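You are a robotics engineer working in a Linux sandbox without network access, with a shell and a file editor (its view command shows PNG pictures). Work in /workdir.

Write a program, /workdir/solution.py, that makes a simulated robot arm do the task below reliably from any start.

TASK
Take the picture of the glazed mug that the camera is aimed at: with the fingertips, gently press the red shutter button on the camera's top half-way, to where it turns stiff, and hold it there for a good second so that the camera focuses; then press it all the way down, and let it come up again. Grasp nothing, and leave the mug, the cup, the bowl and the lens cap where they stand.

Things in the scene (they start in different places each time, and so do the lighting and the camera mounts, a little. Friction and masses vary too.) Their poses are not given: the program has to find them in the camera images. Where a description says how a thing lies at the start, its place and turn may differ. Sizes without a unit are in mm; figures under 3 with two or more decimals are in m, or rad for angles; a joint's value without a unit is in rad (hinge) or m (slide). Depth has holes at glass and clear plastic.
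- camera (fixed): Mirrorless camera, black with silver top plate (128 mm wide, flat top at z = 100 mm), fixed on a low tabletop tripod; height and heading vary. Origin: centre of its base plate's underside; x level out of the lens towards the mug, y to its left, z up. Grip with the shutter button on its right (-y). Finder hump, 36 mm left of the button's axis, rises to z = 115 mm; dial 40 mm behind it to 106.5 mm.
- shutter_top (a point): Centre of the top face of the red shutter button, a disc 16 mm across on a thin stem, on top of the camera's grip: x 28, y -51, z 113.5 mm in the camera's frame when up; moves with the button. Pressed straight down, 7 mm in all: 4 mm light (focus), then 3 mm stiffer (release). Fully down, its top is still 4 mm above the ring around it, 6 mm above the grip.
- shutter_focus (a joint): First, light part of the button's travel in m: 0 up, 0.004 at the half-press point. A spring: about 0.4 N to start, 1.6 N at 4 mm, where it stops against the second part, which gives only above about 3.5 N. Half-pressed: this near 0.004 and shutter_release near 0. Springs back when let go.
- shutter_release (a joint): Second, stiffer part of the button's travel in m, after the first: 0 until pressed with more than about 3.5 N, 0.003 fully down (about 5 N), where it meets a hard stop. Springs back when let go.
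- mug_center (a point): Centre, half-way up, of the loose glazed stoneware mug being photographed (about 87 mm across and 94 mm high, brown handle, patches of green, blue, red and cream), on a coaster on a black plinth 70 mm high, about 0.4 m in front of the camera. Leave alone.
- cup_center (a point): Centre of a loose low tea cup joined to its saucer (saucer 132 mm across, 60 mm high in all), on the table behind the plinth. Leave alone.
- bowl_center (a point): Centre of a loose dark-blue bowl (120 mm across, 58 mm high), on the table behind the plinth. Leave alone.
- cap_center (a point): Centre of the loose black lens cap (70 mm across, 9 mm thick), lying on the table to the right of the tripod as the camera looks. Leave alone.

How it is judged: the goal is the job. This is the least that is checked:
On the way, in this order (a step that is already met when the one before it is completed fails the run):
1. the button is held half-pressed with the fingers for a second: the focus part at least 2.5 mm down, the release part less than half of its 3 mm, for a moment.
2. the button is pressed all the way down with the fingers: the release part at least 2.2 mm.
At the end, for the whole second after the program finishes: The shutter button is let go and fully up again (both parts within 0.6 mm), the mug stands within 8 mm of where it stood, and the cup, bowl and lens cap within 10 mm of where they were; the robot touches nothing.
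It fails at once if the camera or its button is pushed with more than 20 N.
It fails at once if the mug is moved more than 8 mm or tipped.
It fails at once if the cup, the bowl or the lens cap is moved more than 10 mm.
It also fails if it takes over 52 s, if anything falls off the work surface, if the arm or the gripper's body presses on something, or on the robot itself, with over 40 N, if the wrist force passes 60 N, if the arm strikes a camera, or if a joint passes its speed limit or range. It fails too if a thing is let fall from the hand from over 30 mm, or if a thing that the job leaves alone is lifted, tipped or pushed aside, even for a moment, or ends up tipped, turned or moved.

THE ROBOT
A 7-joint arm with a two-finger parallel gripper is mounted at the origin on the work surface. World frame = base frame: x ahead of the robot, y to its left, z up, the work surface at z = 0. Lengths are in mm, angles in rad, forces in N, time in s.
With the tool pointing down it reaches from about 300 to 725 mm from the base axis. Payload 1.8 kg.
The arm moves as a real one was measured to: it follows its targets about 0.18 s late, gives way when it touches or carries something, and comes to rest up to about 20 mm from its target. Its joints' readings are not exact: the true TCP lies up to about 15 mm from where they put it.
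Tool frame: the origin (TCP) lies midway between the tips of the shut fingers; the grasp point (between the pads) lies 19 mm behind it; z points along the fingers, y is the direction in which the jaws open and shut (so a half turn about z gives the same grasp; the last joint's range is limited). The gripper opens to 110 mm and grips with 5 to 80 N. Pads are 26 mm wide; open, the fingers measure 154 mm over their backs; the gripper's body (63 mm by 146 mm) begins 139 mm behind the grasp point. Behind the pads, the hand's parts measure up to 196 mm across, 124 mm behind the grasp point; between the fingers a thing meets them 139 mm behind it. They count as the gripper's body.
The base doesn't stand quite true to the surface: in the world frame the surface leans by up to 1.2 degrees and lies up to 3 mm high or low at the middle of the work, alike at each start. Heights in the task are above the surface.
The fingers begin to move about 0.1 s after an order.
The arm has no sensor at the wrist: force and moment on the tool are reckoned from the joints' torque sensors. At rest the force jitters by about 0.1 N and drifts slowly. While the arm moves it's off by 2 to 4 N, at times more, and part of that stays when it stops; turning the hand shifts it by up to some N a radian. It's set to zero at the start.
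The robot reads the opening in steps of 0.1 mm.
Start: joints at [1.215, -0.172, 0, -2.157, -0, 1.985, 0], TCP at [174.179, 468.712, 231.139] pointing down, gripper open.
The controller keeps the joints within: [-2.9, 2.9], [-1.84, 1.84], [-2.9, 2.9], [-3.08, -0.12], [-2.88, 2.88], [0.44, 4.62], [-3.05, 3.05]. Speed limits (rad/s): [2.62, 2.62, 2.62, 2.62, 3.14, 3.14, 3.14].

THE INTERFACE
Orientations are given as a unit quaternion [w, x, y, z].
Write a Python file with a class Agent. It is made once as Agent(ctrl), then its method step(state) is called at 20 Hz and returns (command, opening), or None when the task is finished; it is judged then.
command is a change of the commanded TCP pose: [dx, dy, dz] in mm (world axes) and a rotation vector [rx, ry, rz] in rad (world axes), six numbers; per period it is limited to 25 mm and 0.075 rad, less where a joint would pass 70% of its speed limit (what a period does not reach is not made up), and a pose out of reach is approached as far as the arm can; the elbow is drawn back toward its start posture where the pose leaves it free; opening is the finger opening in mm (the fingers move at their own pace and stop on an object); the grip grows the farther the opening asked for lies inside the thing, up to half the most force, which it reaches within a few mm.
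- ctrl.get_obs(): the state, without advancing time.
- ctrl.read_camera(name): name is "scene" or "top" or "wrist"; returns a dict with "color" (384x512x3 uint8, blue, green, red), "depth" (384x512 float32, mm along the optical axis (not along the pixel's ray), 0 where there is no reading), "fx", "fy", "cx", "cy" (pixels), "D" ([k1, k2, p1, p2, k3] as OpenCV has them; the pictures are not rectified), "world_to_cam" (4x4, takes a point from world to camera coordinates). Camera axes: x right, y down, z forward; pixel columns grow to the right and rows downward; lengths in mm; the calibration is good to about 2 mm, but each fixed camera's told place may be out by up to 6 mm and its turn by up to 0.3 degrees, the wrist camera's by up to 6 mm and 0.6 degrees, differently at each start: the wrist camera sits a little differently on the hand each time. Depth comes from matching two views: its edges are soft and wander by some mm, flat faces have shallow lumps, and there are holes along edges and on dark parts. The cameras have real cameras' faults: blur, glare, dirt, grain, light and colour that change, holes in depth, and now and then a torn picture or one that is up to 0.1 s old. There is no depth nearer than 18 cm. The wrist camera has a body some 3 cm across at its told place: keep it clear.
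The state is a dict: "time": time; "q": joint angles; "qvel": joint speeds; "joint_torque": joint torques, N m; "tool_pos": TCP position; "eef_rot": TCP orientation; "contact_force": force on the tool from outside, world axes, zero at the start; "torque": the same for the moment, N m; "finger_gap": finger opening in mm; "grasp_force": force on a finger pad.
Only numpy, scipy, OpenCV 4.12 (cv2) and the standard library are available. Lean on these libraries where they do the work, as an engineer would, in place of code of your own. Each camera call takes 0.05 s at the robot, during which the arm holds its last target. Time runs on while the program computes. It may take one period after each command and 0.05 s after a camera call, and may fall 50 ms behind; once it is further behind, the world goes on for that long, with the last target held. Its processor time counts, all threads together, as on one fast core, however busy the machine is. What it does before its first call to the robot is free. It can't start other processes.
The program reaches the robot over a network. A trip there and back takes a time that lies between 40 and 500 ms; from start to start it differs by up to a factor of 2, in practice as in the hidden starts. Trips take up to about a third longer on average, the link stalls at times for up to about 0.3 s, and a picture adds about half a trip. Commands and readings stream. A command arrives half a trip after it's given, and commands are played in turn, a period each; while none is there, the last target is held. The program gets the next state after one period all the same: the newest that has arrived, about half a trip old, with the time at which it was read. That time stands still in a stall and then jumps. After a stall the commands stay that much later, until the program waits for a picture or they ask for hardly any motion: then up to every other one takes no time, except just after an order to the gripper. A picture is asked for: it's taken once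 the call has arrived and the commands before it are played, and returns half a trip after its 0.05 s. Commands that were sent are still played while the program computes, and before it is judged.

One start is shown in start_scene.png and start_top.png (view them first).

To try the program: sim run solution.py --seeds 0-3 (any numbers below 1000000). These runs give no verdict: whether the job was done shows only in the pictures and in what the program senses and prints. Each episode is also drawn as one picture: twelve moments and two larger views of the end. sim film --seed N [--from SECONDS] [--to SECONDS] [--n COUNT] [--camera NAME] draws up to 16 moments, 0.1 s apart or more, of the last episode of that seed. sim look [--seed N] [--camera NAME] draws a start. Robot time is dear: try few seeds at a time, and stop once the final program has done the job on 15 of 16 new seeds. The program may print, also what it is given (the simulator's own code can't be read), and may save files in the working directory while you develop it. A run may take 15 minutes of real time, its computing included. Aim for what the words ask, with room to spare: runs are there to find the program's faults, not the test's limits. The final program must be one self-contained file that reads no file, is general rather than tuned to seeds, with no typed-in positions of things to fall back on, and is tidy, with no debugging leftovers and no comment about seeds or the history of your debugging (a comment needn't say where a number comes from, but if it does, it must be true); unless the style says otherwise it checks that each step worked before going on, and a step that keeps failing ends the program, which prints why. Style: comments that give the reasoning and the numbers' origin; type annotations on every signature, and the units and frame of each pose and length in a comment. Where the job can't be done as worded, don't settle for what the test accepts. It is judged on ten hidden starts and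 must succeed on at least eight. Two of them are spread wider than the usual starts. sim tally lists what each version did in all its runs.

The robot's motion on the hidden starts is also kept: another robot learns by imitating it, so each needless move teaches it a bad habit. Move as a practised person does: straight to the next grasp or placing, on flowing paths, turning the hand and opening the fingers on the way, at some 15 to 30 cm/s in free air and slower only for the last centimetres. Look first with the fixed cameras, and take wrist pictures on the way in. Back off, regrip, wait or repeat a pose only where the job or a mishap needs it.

View /workdir/start_scene.png

View /workdir/start_top.png

```bash
cd /workdir; ls -la; sim --help; sim run --help; sim look --help; sim film --help; nproc; python3 -V
```

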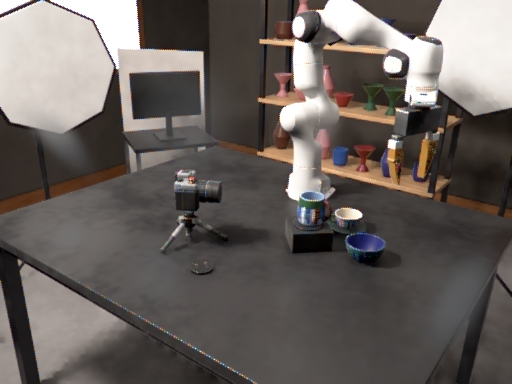

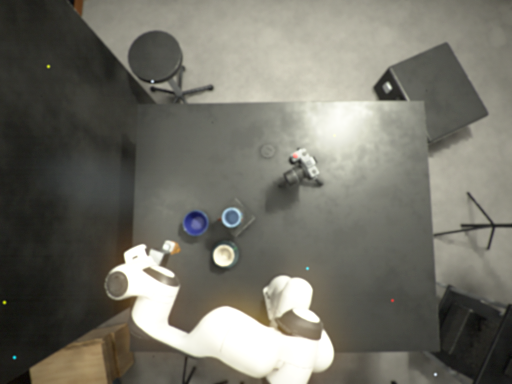

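```text
total 440
drwxr-xr-x  3 agent agent   4096 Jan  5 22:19 .
drwxr-xr-x 23 root  root    4096 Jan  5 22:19 ..
drwxr-xr-x  2 agent agent   4096 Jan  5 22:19 pics
-rw-r--r--  1 agent agent 217078 Jan  1  1970 start_scene.png
-rw-r--r--  1 agent agent 219213 Jan  1  1970 start_top.png
usage: sim [-h] {run,look,film,tally} ...

positional arguments:
  {run,look,film,tally}

options:
  -h, --help            show this help message and exit
usage: sim run [-h] [--seeds SEEDS] [--film] program

positional arguments:
  program

options:
  -h, --help     show this help message and exit
  --seeds SEEDS
  --film
usage: sim look [-h] [--seed SEED] [--camera CAMERA]

options:
  -h, --help       show this help message and exit
  --seed SEED
  --camera CAMERA
usage: sim film [-h] [--seed SEED] [--from START] [--to STOP] [--n N]
                [--camera CAMERA]

options:
  -h, --help       show this help message and exit
  --seed SEED
  --from START
  --to STOP
  --n N
  --camera CAMERA
4
Python 3.13.15
```

```bash
cd /workdir; mkdir -p dev data; cat > dev/grab.py <<'E'
import numpy as np, pickle, time, os
class Agent:
    def __init__(s, ctrl):
        s.c=ctrl; s.n=0
    def step(s, st):
        d={'st':st}
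        for k in ('scene','top','wrist'):
            d[k]=s.c.read_camera(k); print(k, s.c.get_obs()['time'])
        np.set_printoptions(precision=3,suppress=True)
        i=len([f for f in os.listdir('/workdir/data') if f.startswith('g')])
        name='/workdir/data/g%d.pkl'%int(abs(d['top']['world_to_cam'][0,3])*1000)
        pickle.dump(d,open(name,'wb'))
        print(name, st)
        for k in ('scene','top','wrist'):
            print(k,{a:b for a,b in d[k].items() if a not in('color','depth','world_to_cam')}, np.linalg.inv(d[k]['world_to_cam']))
        return None
E
time sim run dev/grab.py --seeds 0-1; ls data pics
```

```bash
cd /workdir; sim look --seed 2 --camera wrist; sim look --seed 3; sim tally
```

```text
seed 0: ran (1.77 s)
  peaks (forces smoothed over 0.04 s; joint_speed as a share of its limit): {'wrist_N': 0.05, 'joint_speed': 0.0}
  printed:
    scene 0.1167
    top 0.25
    wrist 0.45
    /workdir/data/g82957.pkl {'time': 0.0, 'q': array([ 1.215, -0.166, -0.   , -2.156,  0.   ,  1.985,  0.   ]), 'qvel': array([-0.002, -0.001, -0.002, -0.   ,  0.   ,  0.003,  0.   ]), 'joint_torque': array([  0.166, -27.768,   0.134,  25.584,   0.771,   2.758,   0.008]), 'tool_pos': array([174.142, 468.51 , 228.535]), 'eef_rot': array([ 0.001,  0.821,  0.571, -0.002]), 'contact_force': array([0., 0., 0.]), 'torque': array([-0.002, -0.001, -0.003]), 'grasp_force': 0.0, 'finger_gap': 110.44800000000001}
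    scene {'fx': 481.12, 'fy': 481.12, 'cx': 261.82, 'cy': 194.22, 'D': array([0.032, 0.   , 0.   , 0.   , 0.   ])} [[  -0.603    0.303   -0.737 1563.795]
     [   0.797    0.227   -0.559  956.659]
     [  -0.003   -0.926   -0.379  742.835]
     [   0.       0.       0.       1.   ]]
    top {'fx': 267.8857142857143, 'fy': 267.8857142857143, 'cx': 258.7, 'cy': 198.81428571428572, 'D': array([-0.03,  0.  ,  0.  ,  0.  ,  0.  ])} [[  -0.007   -0.994    0.11   322.504]
     [  -1.       0.006   -0.013   96.451]
     [   0.012   -0.11    -0.994 1303.897]
     [   0.       0.       0.       1.   ]]
    wrist {'fx': 354.504, 'fy': 354.504, 'cx': 257.46799999999996, 'cy': 194.596, 'D': array([0.105, 0.   , 0.   , 0.   , 0.   ])} [[  0.937  -0.338  -0.084 194.861]
     [ -0.348  -0.91   -0.225 546.344]
     [ -0.      0.241  -0.971 449.499]
     [  0.      0.      0.      1.   ]]
seed 1: ran (1.72 s)
  peaks (forces smoothed over 0.04 s; joint_speed as a share of its limit): {'wrist_N': 0.05, 'joint_speed': 0.0}
  printed:
    scene 0.1083
    top 0.2583
    wrist 0.3917
    /workdir/data/g103984.pkl {'time': 0.0, 'q': array([ 1.215, -0.166, -0.   , -2.156,  0.   ,  1.985, -0.   ]), 'qvel': array([-0.002, -0.   ,  0.001,  0.001,  0.001,  0.002,  0.001]), 'joint_torque': array([  0.175, -27.696,   0.168,  25.67 ,   0.835,   2.785,   0.007]), 'tool_pos': array([174.143, 468.511, 228.533]), 'eef_rot': array([ 0.001,  0.821,  0.571, -0.002]), 'contact_force': array([0., 0., 0.]), 'torque': array([ 0.003, -0.008,  0.002]), 'grasp_force': 0.0, 'finger_gap': 110.44800000000001}
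    scene {'fx': 481.12, 'fy': 481.12, 'cx': 261.82, 'cy': 194.22, 'D': array([0.032, 0.   , 0.   , 0.   , 0.   ])} [[  -0.59     0.297   -0.751 1566.788]
     [   0.807    0.213   -0.55   934.855]
     [  -0.004   -0.931   -0.366  704.696]
     [   0.       0.       0.       1.   ]]
    top {'fx': 267.8857142857143, 'fy': 267.8857142857143, 'cx': 258.7, 'cy': 198.81428571428572, 'D': array([-0.03,  0.  ,  0.  ,  0.  ,  0.  ])} [[  -0.02    -0.993    0.119  304.888]
     [  -1.       0.019   -0.009  107.237]
     [   0.007   -0.119   -0.993 1324.755]
     [   0.       0.       0.       1.   ]]
    wrist {'fx': 354.504, 'fy': 354.504, 'cx': 257.46799999999996, 'cy': 194.596, 'D': array([0.105, 0.   , 0.   , 0.   , 0.   ])} [[  0.937  -0.338  -0.084 194.861]
     [ -0.348  -0.91   -0.225 546.344]
     [ -0.      0.241  -0.971 449.502]
     [  0.      0.      0.      1.   ]]
2 run
data:
g103984.pkl
g82957.pkl

pics:

real	0m7.101s
user	0m0.059s
sys	0m0.014s
```

```text
picture: /workdir/pics/look_1.png
picture: /workdir/pics/look_2.png
version 1, dev/grab.py: 2 runs, on seeds 0-1; peak wrist force 0 N, highest fall 0 mm, largest shift of a thing to be left alone 0 mm
The program as it stands hasn't run.
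```

```bash
cd /workdir; sed -i 's/^        print(name, st)/        print(name)/; /^        for k in (.scene.,.top.,.wrist.):$/{n;/print(k,{/s/.*/            pass/}' dev/grab.py; sim run dev/grab.py --seeds 2-11 | grep -E "seed|wrist |pkl"
cat > dev/v.py <<'E'
import numpy as np,pickle,glob,cv2
fs=sorted(glob.glob('/workdir/data/g*.pkl'))
rows=[]
for f in fs:
    d=pickle.load(open(f,'rb'))
    rows.append(np.hstack([cv2.resize(d['top']['color'][90:330,130:450],None,fx=1.25,fy=1.25),d['scene']['color'][60:360,40:440]]))
cv2.imwrite('/workdir/pics/a.png',np.vstack([np.hstack(rows[i:i+2]) for i in range(0,12,2)]))
E
python3 dev/v.py
```

View /workdir/pics/a.png

View /workdir/pics/look_1.png

```text
seed 2: ran (1.82 s)
    wrist 0.5
    /workdir/data/g70910.pkl
seed 3: ran (1.67 s)
    wrist 0.35
    /workdir/data/g97013.pkl
seed 4: ran (1.65 s)
    wrist 0.3333
    /workdir/data/g96126.pkl
seed 5: ran (1.92 s)
    wrist 0.5833
    /workdir/data/g88072.pkl
seed 6: ran (1.71 s)
    wrist 0.3833
    /workdir/data/g71488.pkl
seed 7: ran (1.67 s)
    wrist 0.35
    /workdir/data/g92567.pkl
seed 8: ran (1.68 s)
    wrist 0.3583
    /workdir/data/g58717.pkl
seed 9: ran (1.74 s)
    wrist 0.4
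    /workdir/data/g99359.pkl
seed 10: ran (1.71 s)
    wrist 0.3833
    /workdir/data/g65090.pkl
seed 11: ran (1.77 s)
    wrist 0.4417
    /workdir/data/g106363.pkl
```

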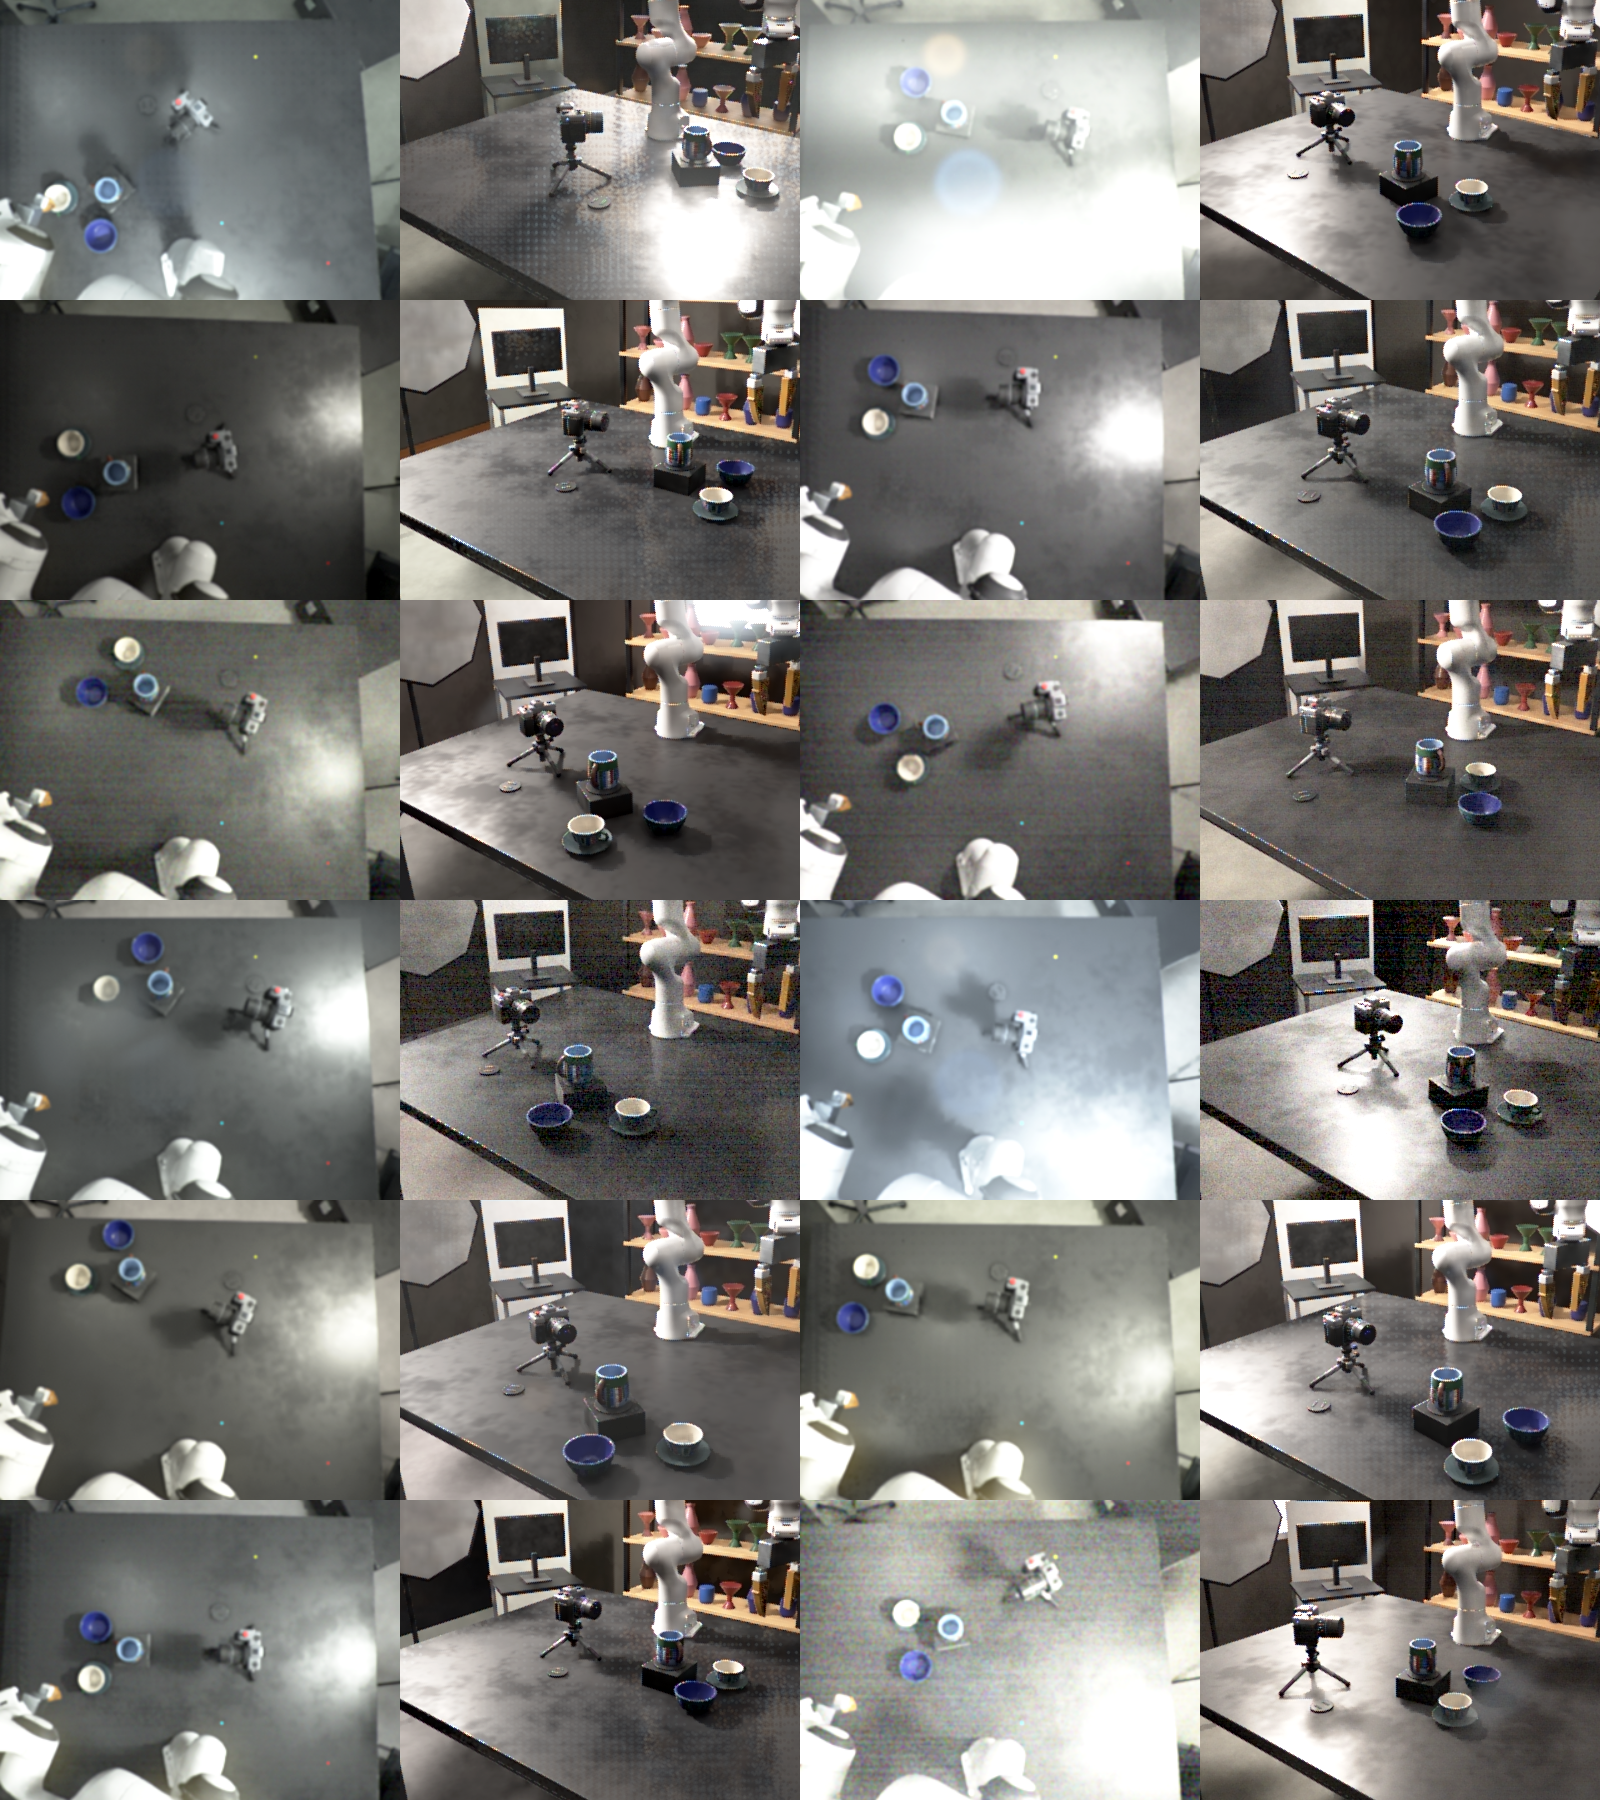

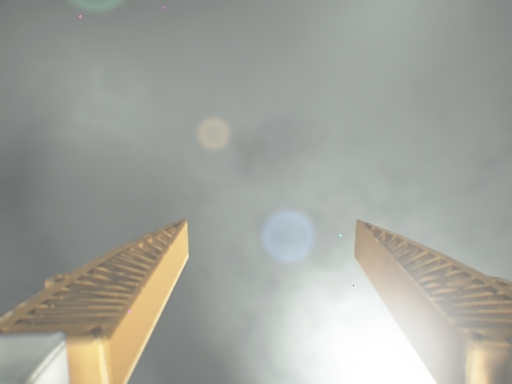

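```bash
cd /workdir; cat > dev/common.py <<'E'
import numpy as np,pickle,glob,cv2
np.set_printoptions(precision=2,suppress=True,linewidth=170)
def cloud(f):
    K=np.array([[f['fx'],0,f['cx']],[0,f['fy'],f['cy']],[0,0,1]])
    u,v=np.meshgrid(np.arange(512.),np.arange(384.))
    n=cv2.undistortPoints(np.stack([u,v],-1).reshape(-1,1,2),K,np.array(f['D'])).reshape(384,512,2)
    p=np.dstack([n,np.ones((384,512))])*f['depth'][...,None]
    T=np.linalg.inv(f['world_to_cam'])
    return p@T[:3,:3].T+T[:3,3]
def hmap(P,res=4):
    i=((900-P[:,0])/res).astype(int); j=((600-P[:,1])/res).astype(int)
    H=np.full((800//res,1100//res),-50.)
    ok=(i>=0)&(i<H.shape[0])&(j>=0)&(j<H.shape[1])&(P[:,2]<400)
    np.maximum.at(H,(i[ok],j[ok]),P[ok,2])
    return cv2.applyColorMap(np.clip((H+50)/400*255,0,255).astype(np.uint8),cv2.COLORMAP_TURBO)
E
cat > dev/v.py <<'E'
from common import *
fs=sorted(glob.glob('/workdir/data/g*.pkl'))
rows=[]
for f in fs:
    d=pickle.load(open(f,'rb'))
    rows.append(np.hstack([hmap(cloud(d[k])[d[k]['depth']>0]) for k in('top','scene')]))
cv2.imwrite('/workdir/pics/a.png',np.vstack([np.hstack(rows[i:i+3]) for i in range(0,12,3)]))
rows=[]
for f in fs[:6]:
    d=pickle.load(open(f,'rb'))['wrist']
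    rows.append(np.hstack([d['color'],cv2.applyColorMap(np.clip((d['depth']-150)/150*255,0,255).astype(np.uint8),cv2.COLORMAP_TURBO)]))
cv2.imwrite('/workdir/pics/b.png',np.vstack([np.hstack(rows[i:i+2]) for i in range(0,6,2)]))
from scipy.spatial.transform import Rotation as R
d=pickle.load(open(fs[0],'rb'));s=d['st']
T=np.eye(4);T[:3,:3]=R.from_quat(s['eef_rot'],scalar_first=True).as_matrix();T[:3,3]=s['tool_pos']
np.set_printoptions(precision=4)
print(T,np.linalg.inv(T)@np.linalg.inv(d['wrist']['world_to_cam']))
E
python3 dev/v.py
```

View /workdir/pics/a.png

View /workdir/pics/b.png

```text
[[  0.3484   0.9373  -0.0017 174.1426]
 [  0.9373  -0.3484  -0.0045 468.5109]
 [ -0.0048  -0.      -1.     228.5331]
 [  0.       0.       0.       1.    ]] [[   0.0004   -0.9718   -0.2359   79.1142]
 [   1.        0.0005   -0.0003   -7.7012]
 [   0.0004   -0.2359    0.9718 -221.3503]
 [   0.        0.        0.        1.    ]]
```

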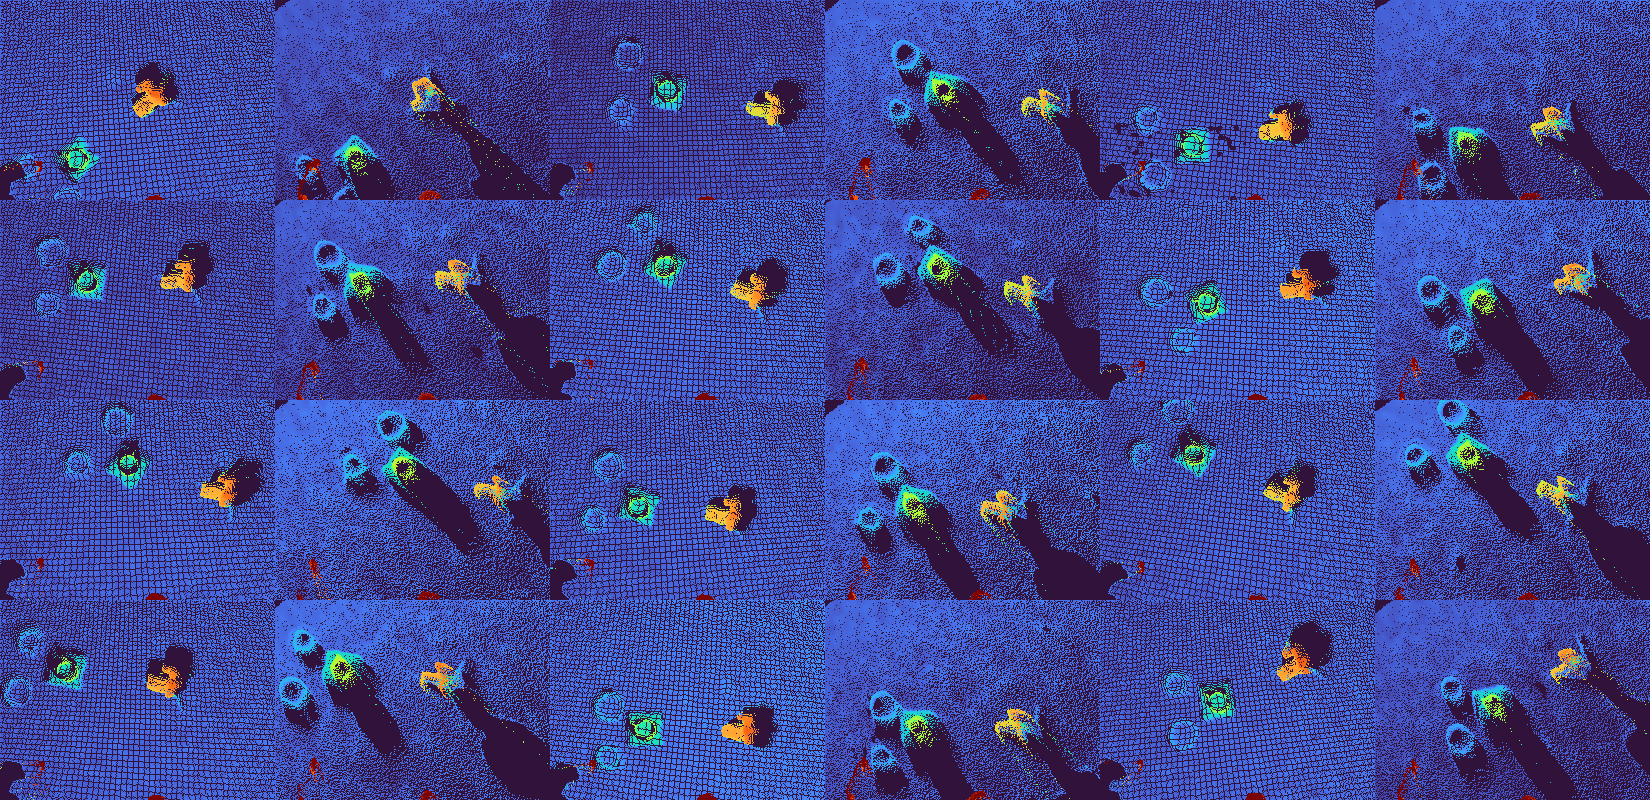

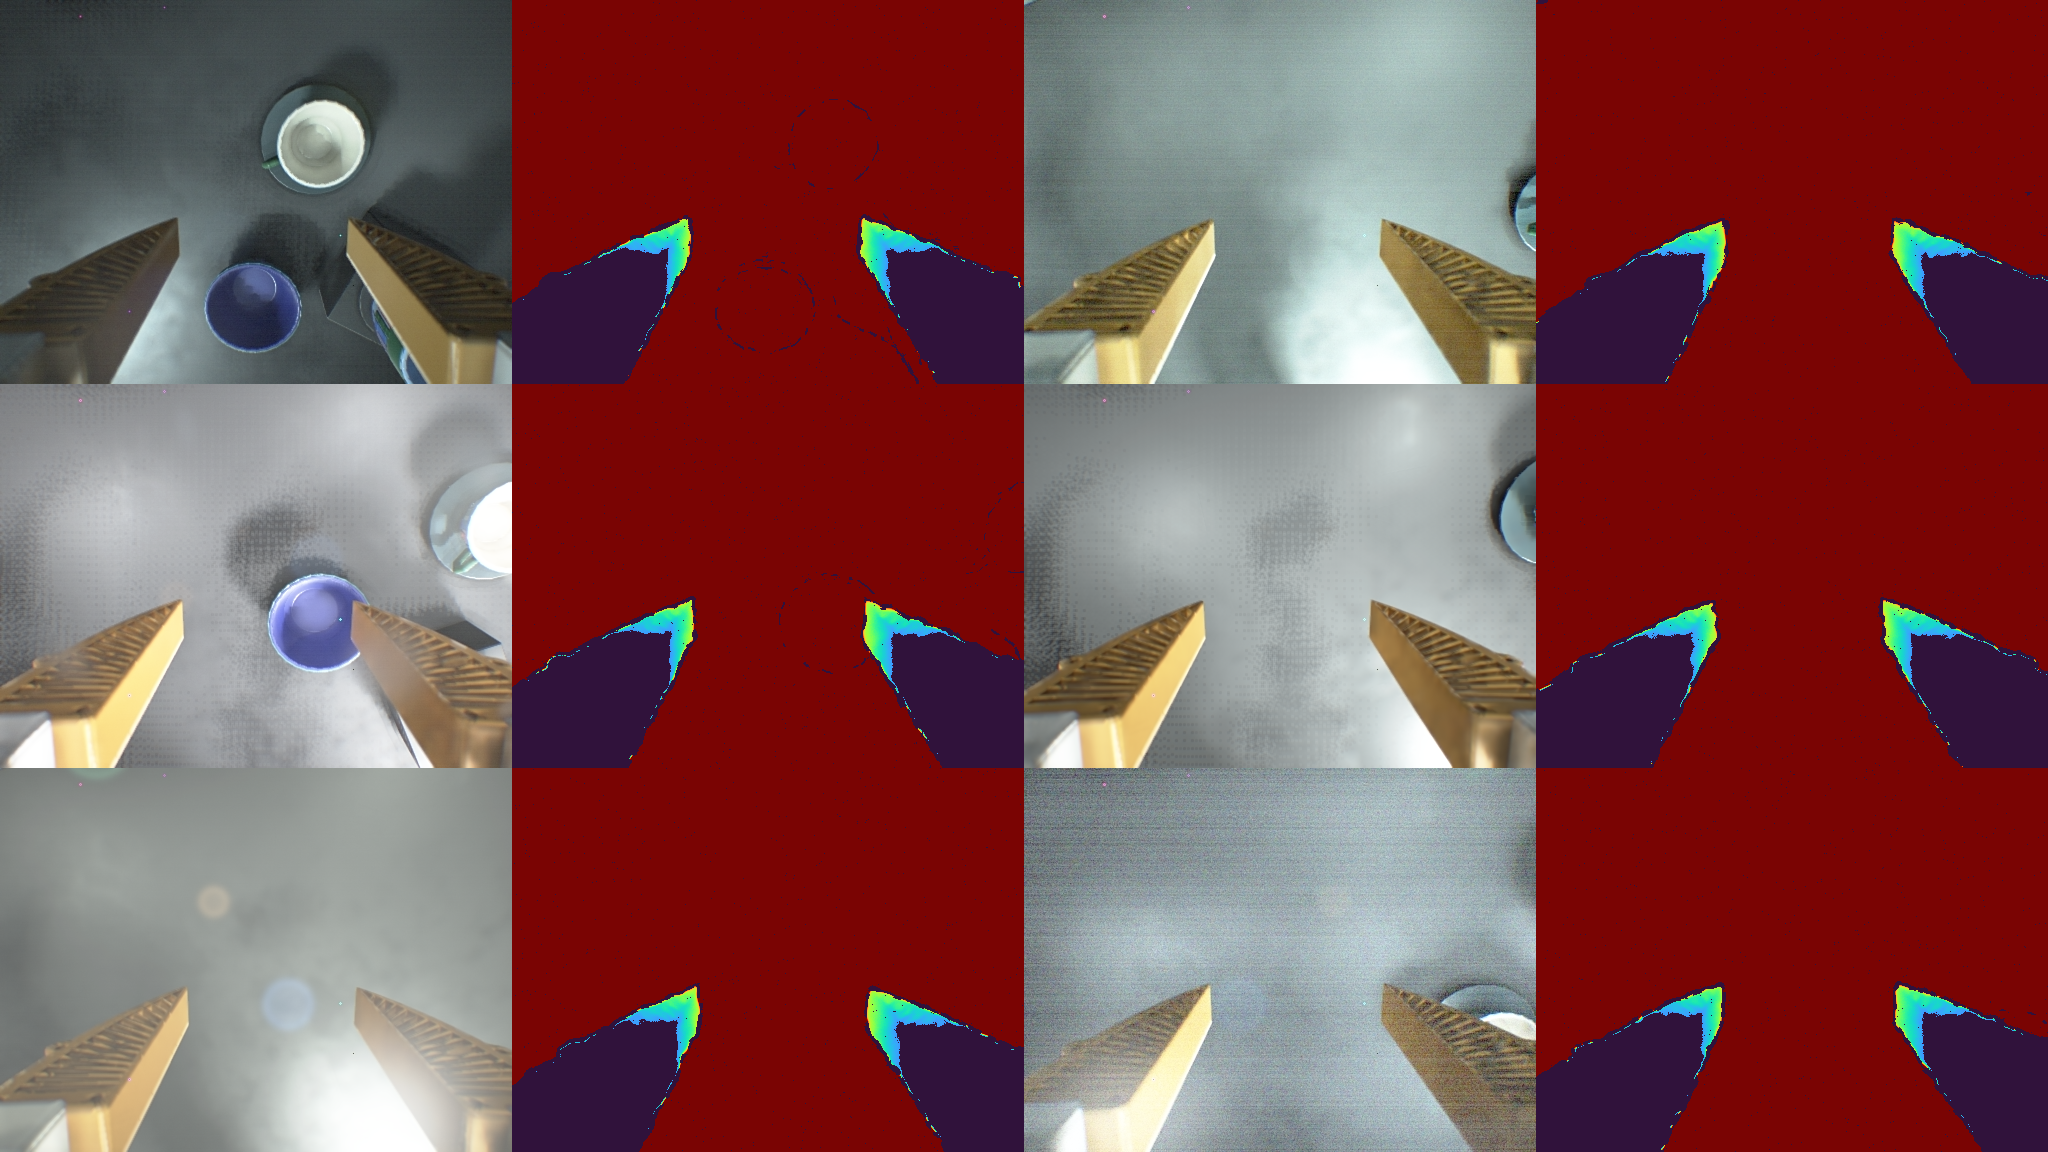

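```bash
cd /workdir; cat > dev/v.py <<'E'
from common import *
from scipy import ndimage as ni
fs=sorted(glob.glob('/workdir/data/g*.pkl'))
def clusters(P,cell=15):
    ij=((P[:,:2]+1200)//cell).astype(int)
    g=np.zeros((160,160),int); np.add.at(g,tuple(ij.T),1)
    L,n=ni.label(g>=3,np.ones((3,3)))
    l=L[tuple(ij.T)]
    return sorted([P[l==k] for k in range(1,n+1)],key=len,reverse=True)
rows=[]
for f in fs:
    d=pickle.load(open(f,'rb')); tcp=d['st']['tool_pos'][:2]
    ims=[]
    for k in('top','scene'):
        C=cloud(d[k]);P=C[d[k]['depth']>0]
        t=np.clip(P[:,:2]@tcp/(tcp@tcp),0,1); r=np.hypot(*P[:,:2].T)
        P=P[(np.linalg.norm(P[:,:2]-t[:,None]*tcp,axis=1)>130)&(r>250)&(r<1000)&(P[:,0]>0)]
        cs=clusters(P[(P[:,2]>190)&(P[:,2]<420)])
        c=cs[0]; cen=c[:,:2].mean(0); top=np.percentile(c[:,2],90)
        Q=P[(P[:,2]>115)&(P[:,2]<190)]; dd=np.linalg.norm(Q[:,:2]-cen,axis=1)
        m=clusters(Q[(dd>250)&(dd<550)])[0]; mc=m[:,:2].mean(0)
        h=np.arctan2(*(mc-cen)[::-1])
        print(f[-10:],k,[len(x) for x in cs],cen,top.round(),np.degrees(h).round(),np.linalg.norm(mc-cen).round(),len(m),np.percentile(m[:,2],90).round())
        if k=='top': cen0,h0,top0=cen,h,top
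        Rm=np.array([[np.cos(h0),np.sin(h0)],[-np.sin(h0),np.cos(h0)]])
        ok=(np.linalg.norm(C[...,:2]-cen0,axis=2)<100)&(C[...,2]>150)&(d[k]['depth']>0)
        L=(C[ok][:,:2]-cen0)@Rm.T; z=C[ok][:,2]; col=d[k]['color'][ok]
        a=np.zeros((200,200,3),np.uint8);b=a.copy()
        cm=cv2.applyColorMap(np.clip((z-top0+60)/80*255,0,255).astype(np.uint8),cv2.COLORMAP_TURBO)[:,0]
        for i in np.argsort(z):
            p=(int(100-L[i,1]),int(100-L[i,0]))
            cv2.circle(a,p,3,cm[i].tolist(),-1);cv2.circle(b,p,3,col[i].tolist(),-1)
        ims+=[a,b]
    rows.append(np.hstack(ims))
cv2.imwrite('/workdir/pics/a.png',np.vstack([np.hstack(rows[i:i+2]) for i in range(0,12,2)]))
E
python3 dev/v.py
```

View /workdir/pics/a.png

```text
103984.pkl top [3973, 676, 3] [150.04 954.  ] 402.0 -78.0 351.0 3 153.0
103984.pkl scene [664, 6] [547.37  17.83] 238.0 134.0 372.0 272 147.0
Traceback (most recent call last):
  File "/workdir/dev/v.py", line 29, in <module>
    cm=cv2.applyColorMap(np.clip((z-top0+60)/80*255,0,255).astype(np.uint8),cv2.COLORMAP_TURBO)[:,0]
       ~~~~~~~~~~~~~~~~~~~~~~~~~~~~~~~~~~~~~~~~~~~~~~~~~~~~~~~~~~~~~~~~~~~~~~~~~~~~~~~~~~~~~~~~^^^^^
TypeError: 'NoneType' object is not subscriptable
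```

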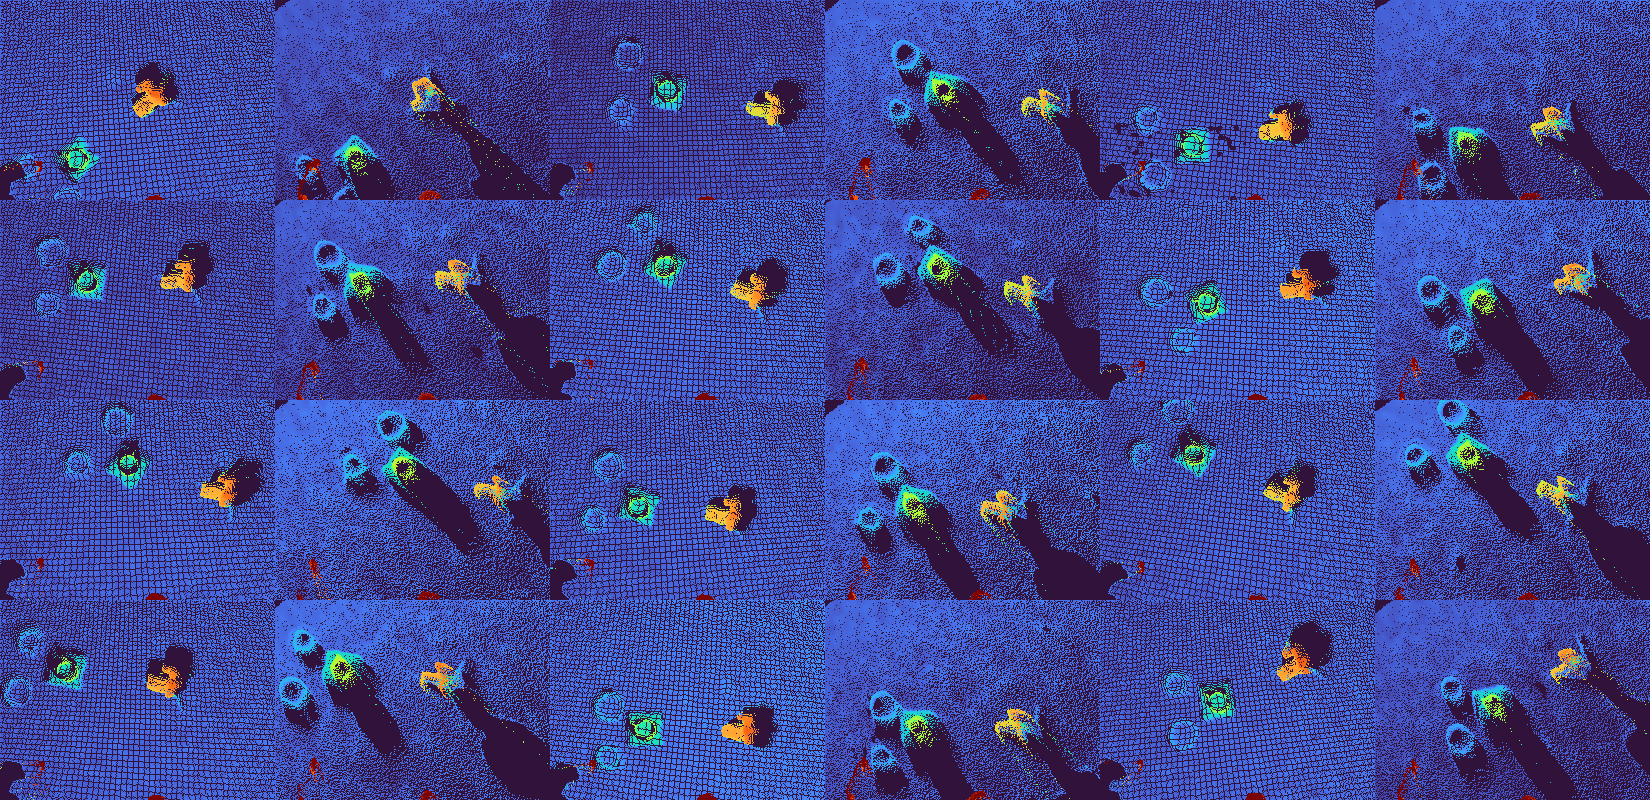

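```bash
cd /workdir; sed -i 's/(r<1000)/(r<900)/' dev/v.py; python3 dev/v.py
```

View /workdir/pics/a.png

```text
103984.pkl top [676, 3] [503.92   4.05] 255.0 133.0 345.0 45 138.0
103984.pkl scene [664, 6] [547.37  17.83] 238.0 134.0 372.0 272 147.0
106363.pkl top [448] [ 463.16 -274.13] 225.0 76.0 435.0 25 139.0
106363.pkl scene [436, 7] [ 493.61 -259.75] 229.0 82.0 404.0 479 161.0
g58717.pkl top [616] [ 389.8  -109.71] 241.0 105.0 367.0 33 130.0
g58717.pkl scene [513] [425.36 -92.51] 240.0 104.0 342.0 361 150.0
g65090.pkl top [606] [ 587.83 -118.75] 244.0 96.0 359.0 56 140.0
g65090.pkl scene [837] [ 609.09 -106.45] 238.0 95.0 372.0 494 149.0
g70910.pkl top [607] [ 530.4  -201.62] 240.0 73.0 359.0 151 151.0
g70910.pkl scene [400, 6] [ 542.65 -199.08] 216.0 74.0 366.0 573 153.0
g71488.pkl top [719] [ 553.62 -194.55] 258.0 101.0 375.0 130 148.0
g71488.pkl scene [808, 3] [ 599.3  -177.28] 247.0 104.0 369.0 526 155.0
g82957.pkl top [693, 3] [ 532.41 -278.18] 250.0 69.0 389.0 50 147.0
g82957.pkl scene [640, 12] [ 551.13 -265.53] 244.0 76.0 377.0 562 163.0
g88072.pkl top [612] [ 440.87 -100.72] 243.0 82.0 367.0 58 141.0
g88072.pkl scene [725, 3] [479.71 -88.05] 239.0 89.0 342.0 517 161.0
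g92567.pkl top [499] [ 521.07 -139.65] 233.0 66.0 395.0 161 151.0
g92567.pkl scene [504, 3] [ 533.63 -128.52] 221.0 67.0 398.0 793 159.0
g96126.pkl top [578] [566.95 -58.49] 254.0 86.0 368.0 76 148.0
g96126.pkl scene [895, 3] [603.91 -45.93] 251.0 85.0 392.0 763 162.0
g97013.pkl top [673, 3] [ 380.42 -161.15] 258.0 90.0 379.0 97 150.0
g97013.pkl scene [563] [ 416.42 -151.91] 233.0 92.0 388.0 435 156.0
g99359.pkl top [713] [ 641.05 -173.87] 263.0 122.0 345.0 55 142.0
g99359.pkl scene [734] [ 658.66 -154.29] 249.0 121.0 333.0 356 153.0
```

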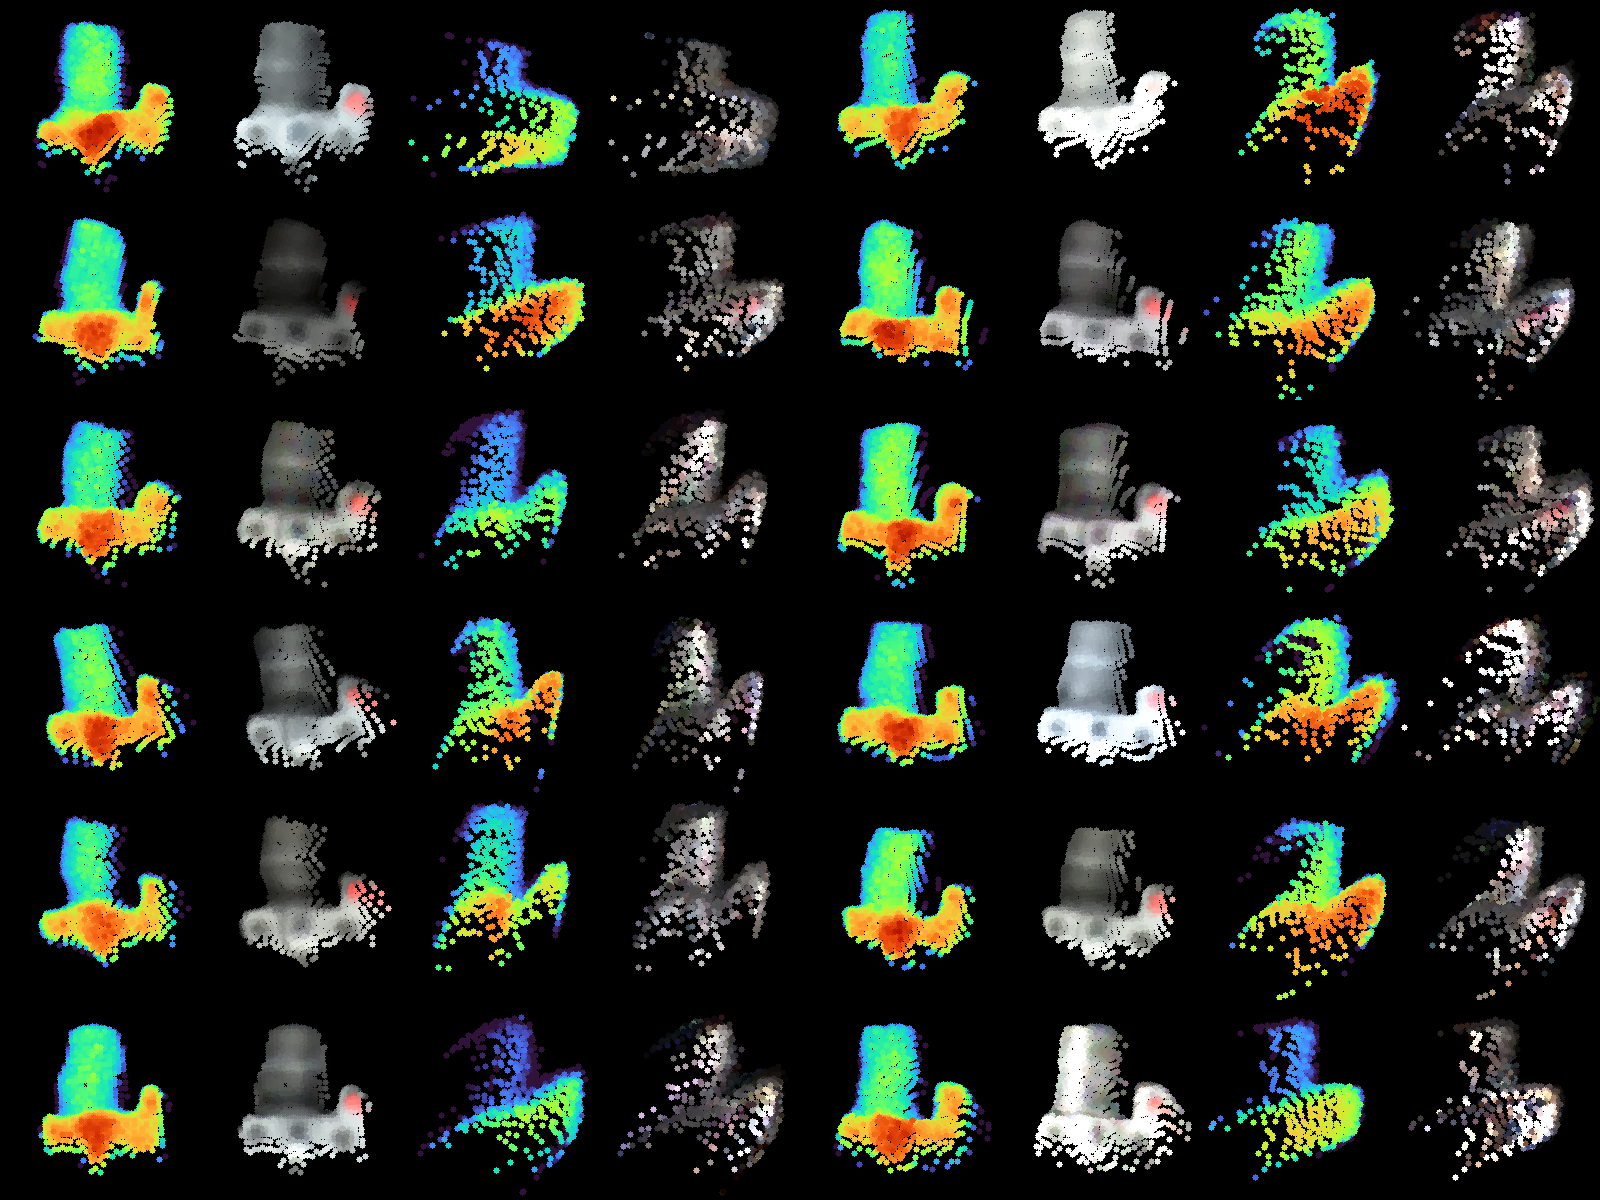

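```bash
cd /workdir; cat > dev/v.py <<'E'
from common import *
from scipy.spatial.transform import Rotation as R
fs=sorted(glob.glob('/workdir/data/g*.pkl'))
ims=[]
for f in fs:
    d=pickle.load(open(f,'rb'));s=d['st'];w=d['wrist']
    Rt=R.from_quat(s['eef_rot'],scalar_first=True).as_matrix()
    P=(cloud(w)[(w['depth']>0)&(w['depth']<260)]-s['tool_pos'])@Rt
    a=np.zeros((300,800,3),np.uint8)
    for p in P:
        c=(0,255,0) if p[1]>0 else (255,128,255)
        cv2.circle(a,(int(100+p[0]*4),int(220+p[2]*4)),1,c,-1)
        cv2.circle(a,(int(500+p[1]*4),int(220+p[2]*4)),1,c,-1)
    cv2.line(a,(0,220),(800,220),(0,0,255))
    for x in(100,500-220,500+220):cv2.line(a,(x,0),(x,300),(0,0,255))
    ims.append(a)
cv2.imwrite('/workdir/pics/a.png',np.vstack([np.hstack(ims[i:i+2]) for i in range(0,8,2)]))
E
python3 dev/v.py; python3 -c "import matplotlib; print(matplotlib.__version__)"; python3 -c "import scipy; print(scipy.__version__)"
```

View /workdir/pics/a.png

```text
1.16.1
Traceback (most recent call last):
  File "<string>", line 1, in <module>
    import matplotlib; print(matplotlib.__version__)
    ^^^^^^^^^^^^^^^^^
ModuleNotFoundError: No module named 'matplotlib'
```

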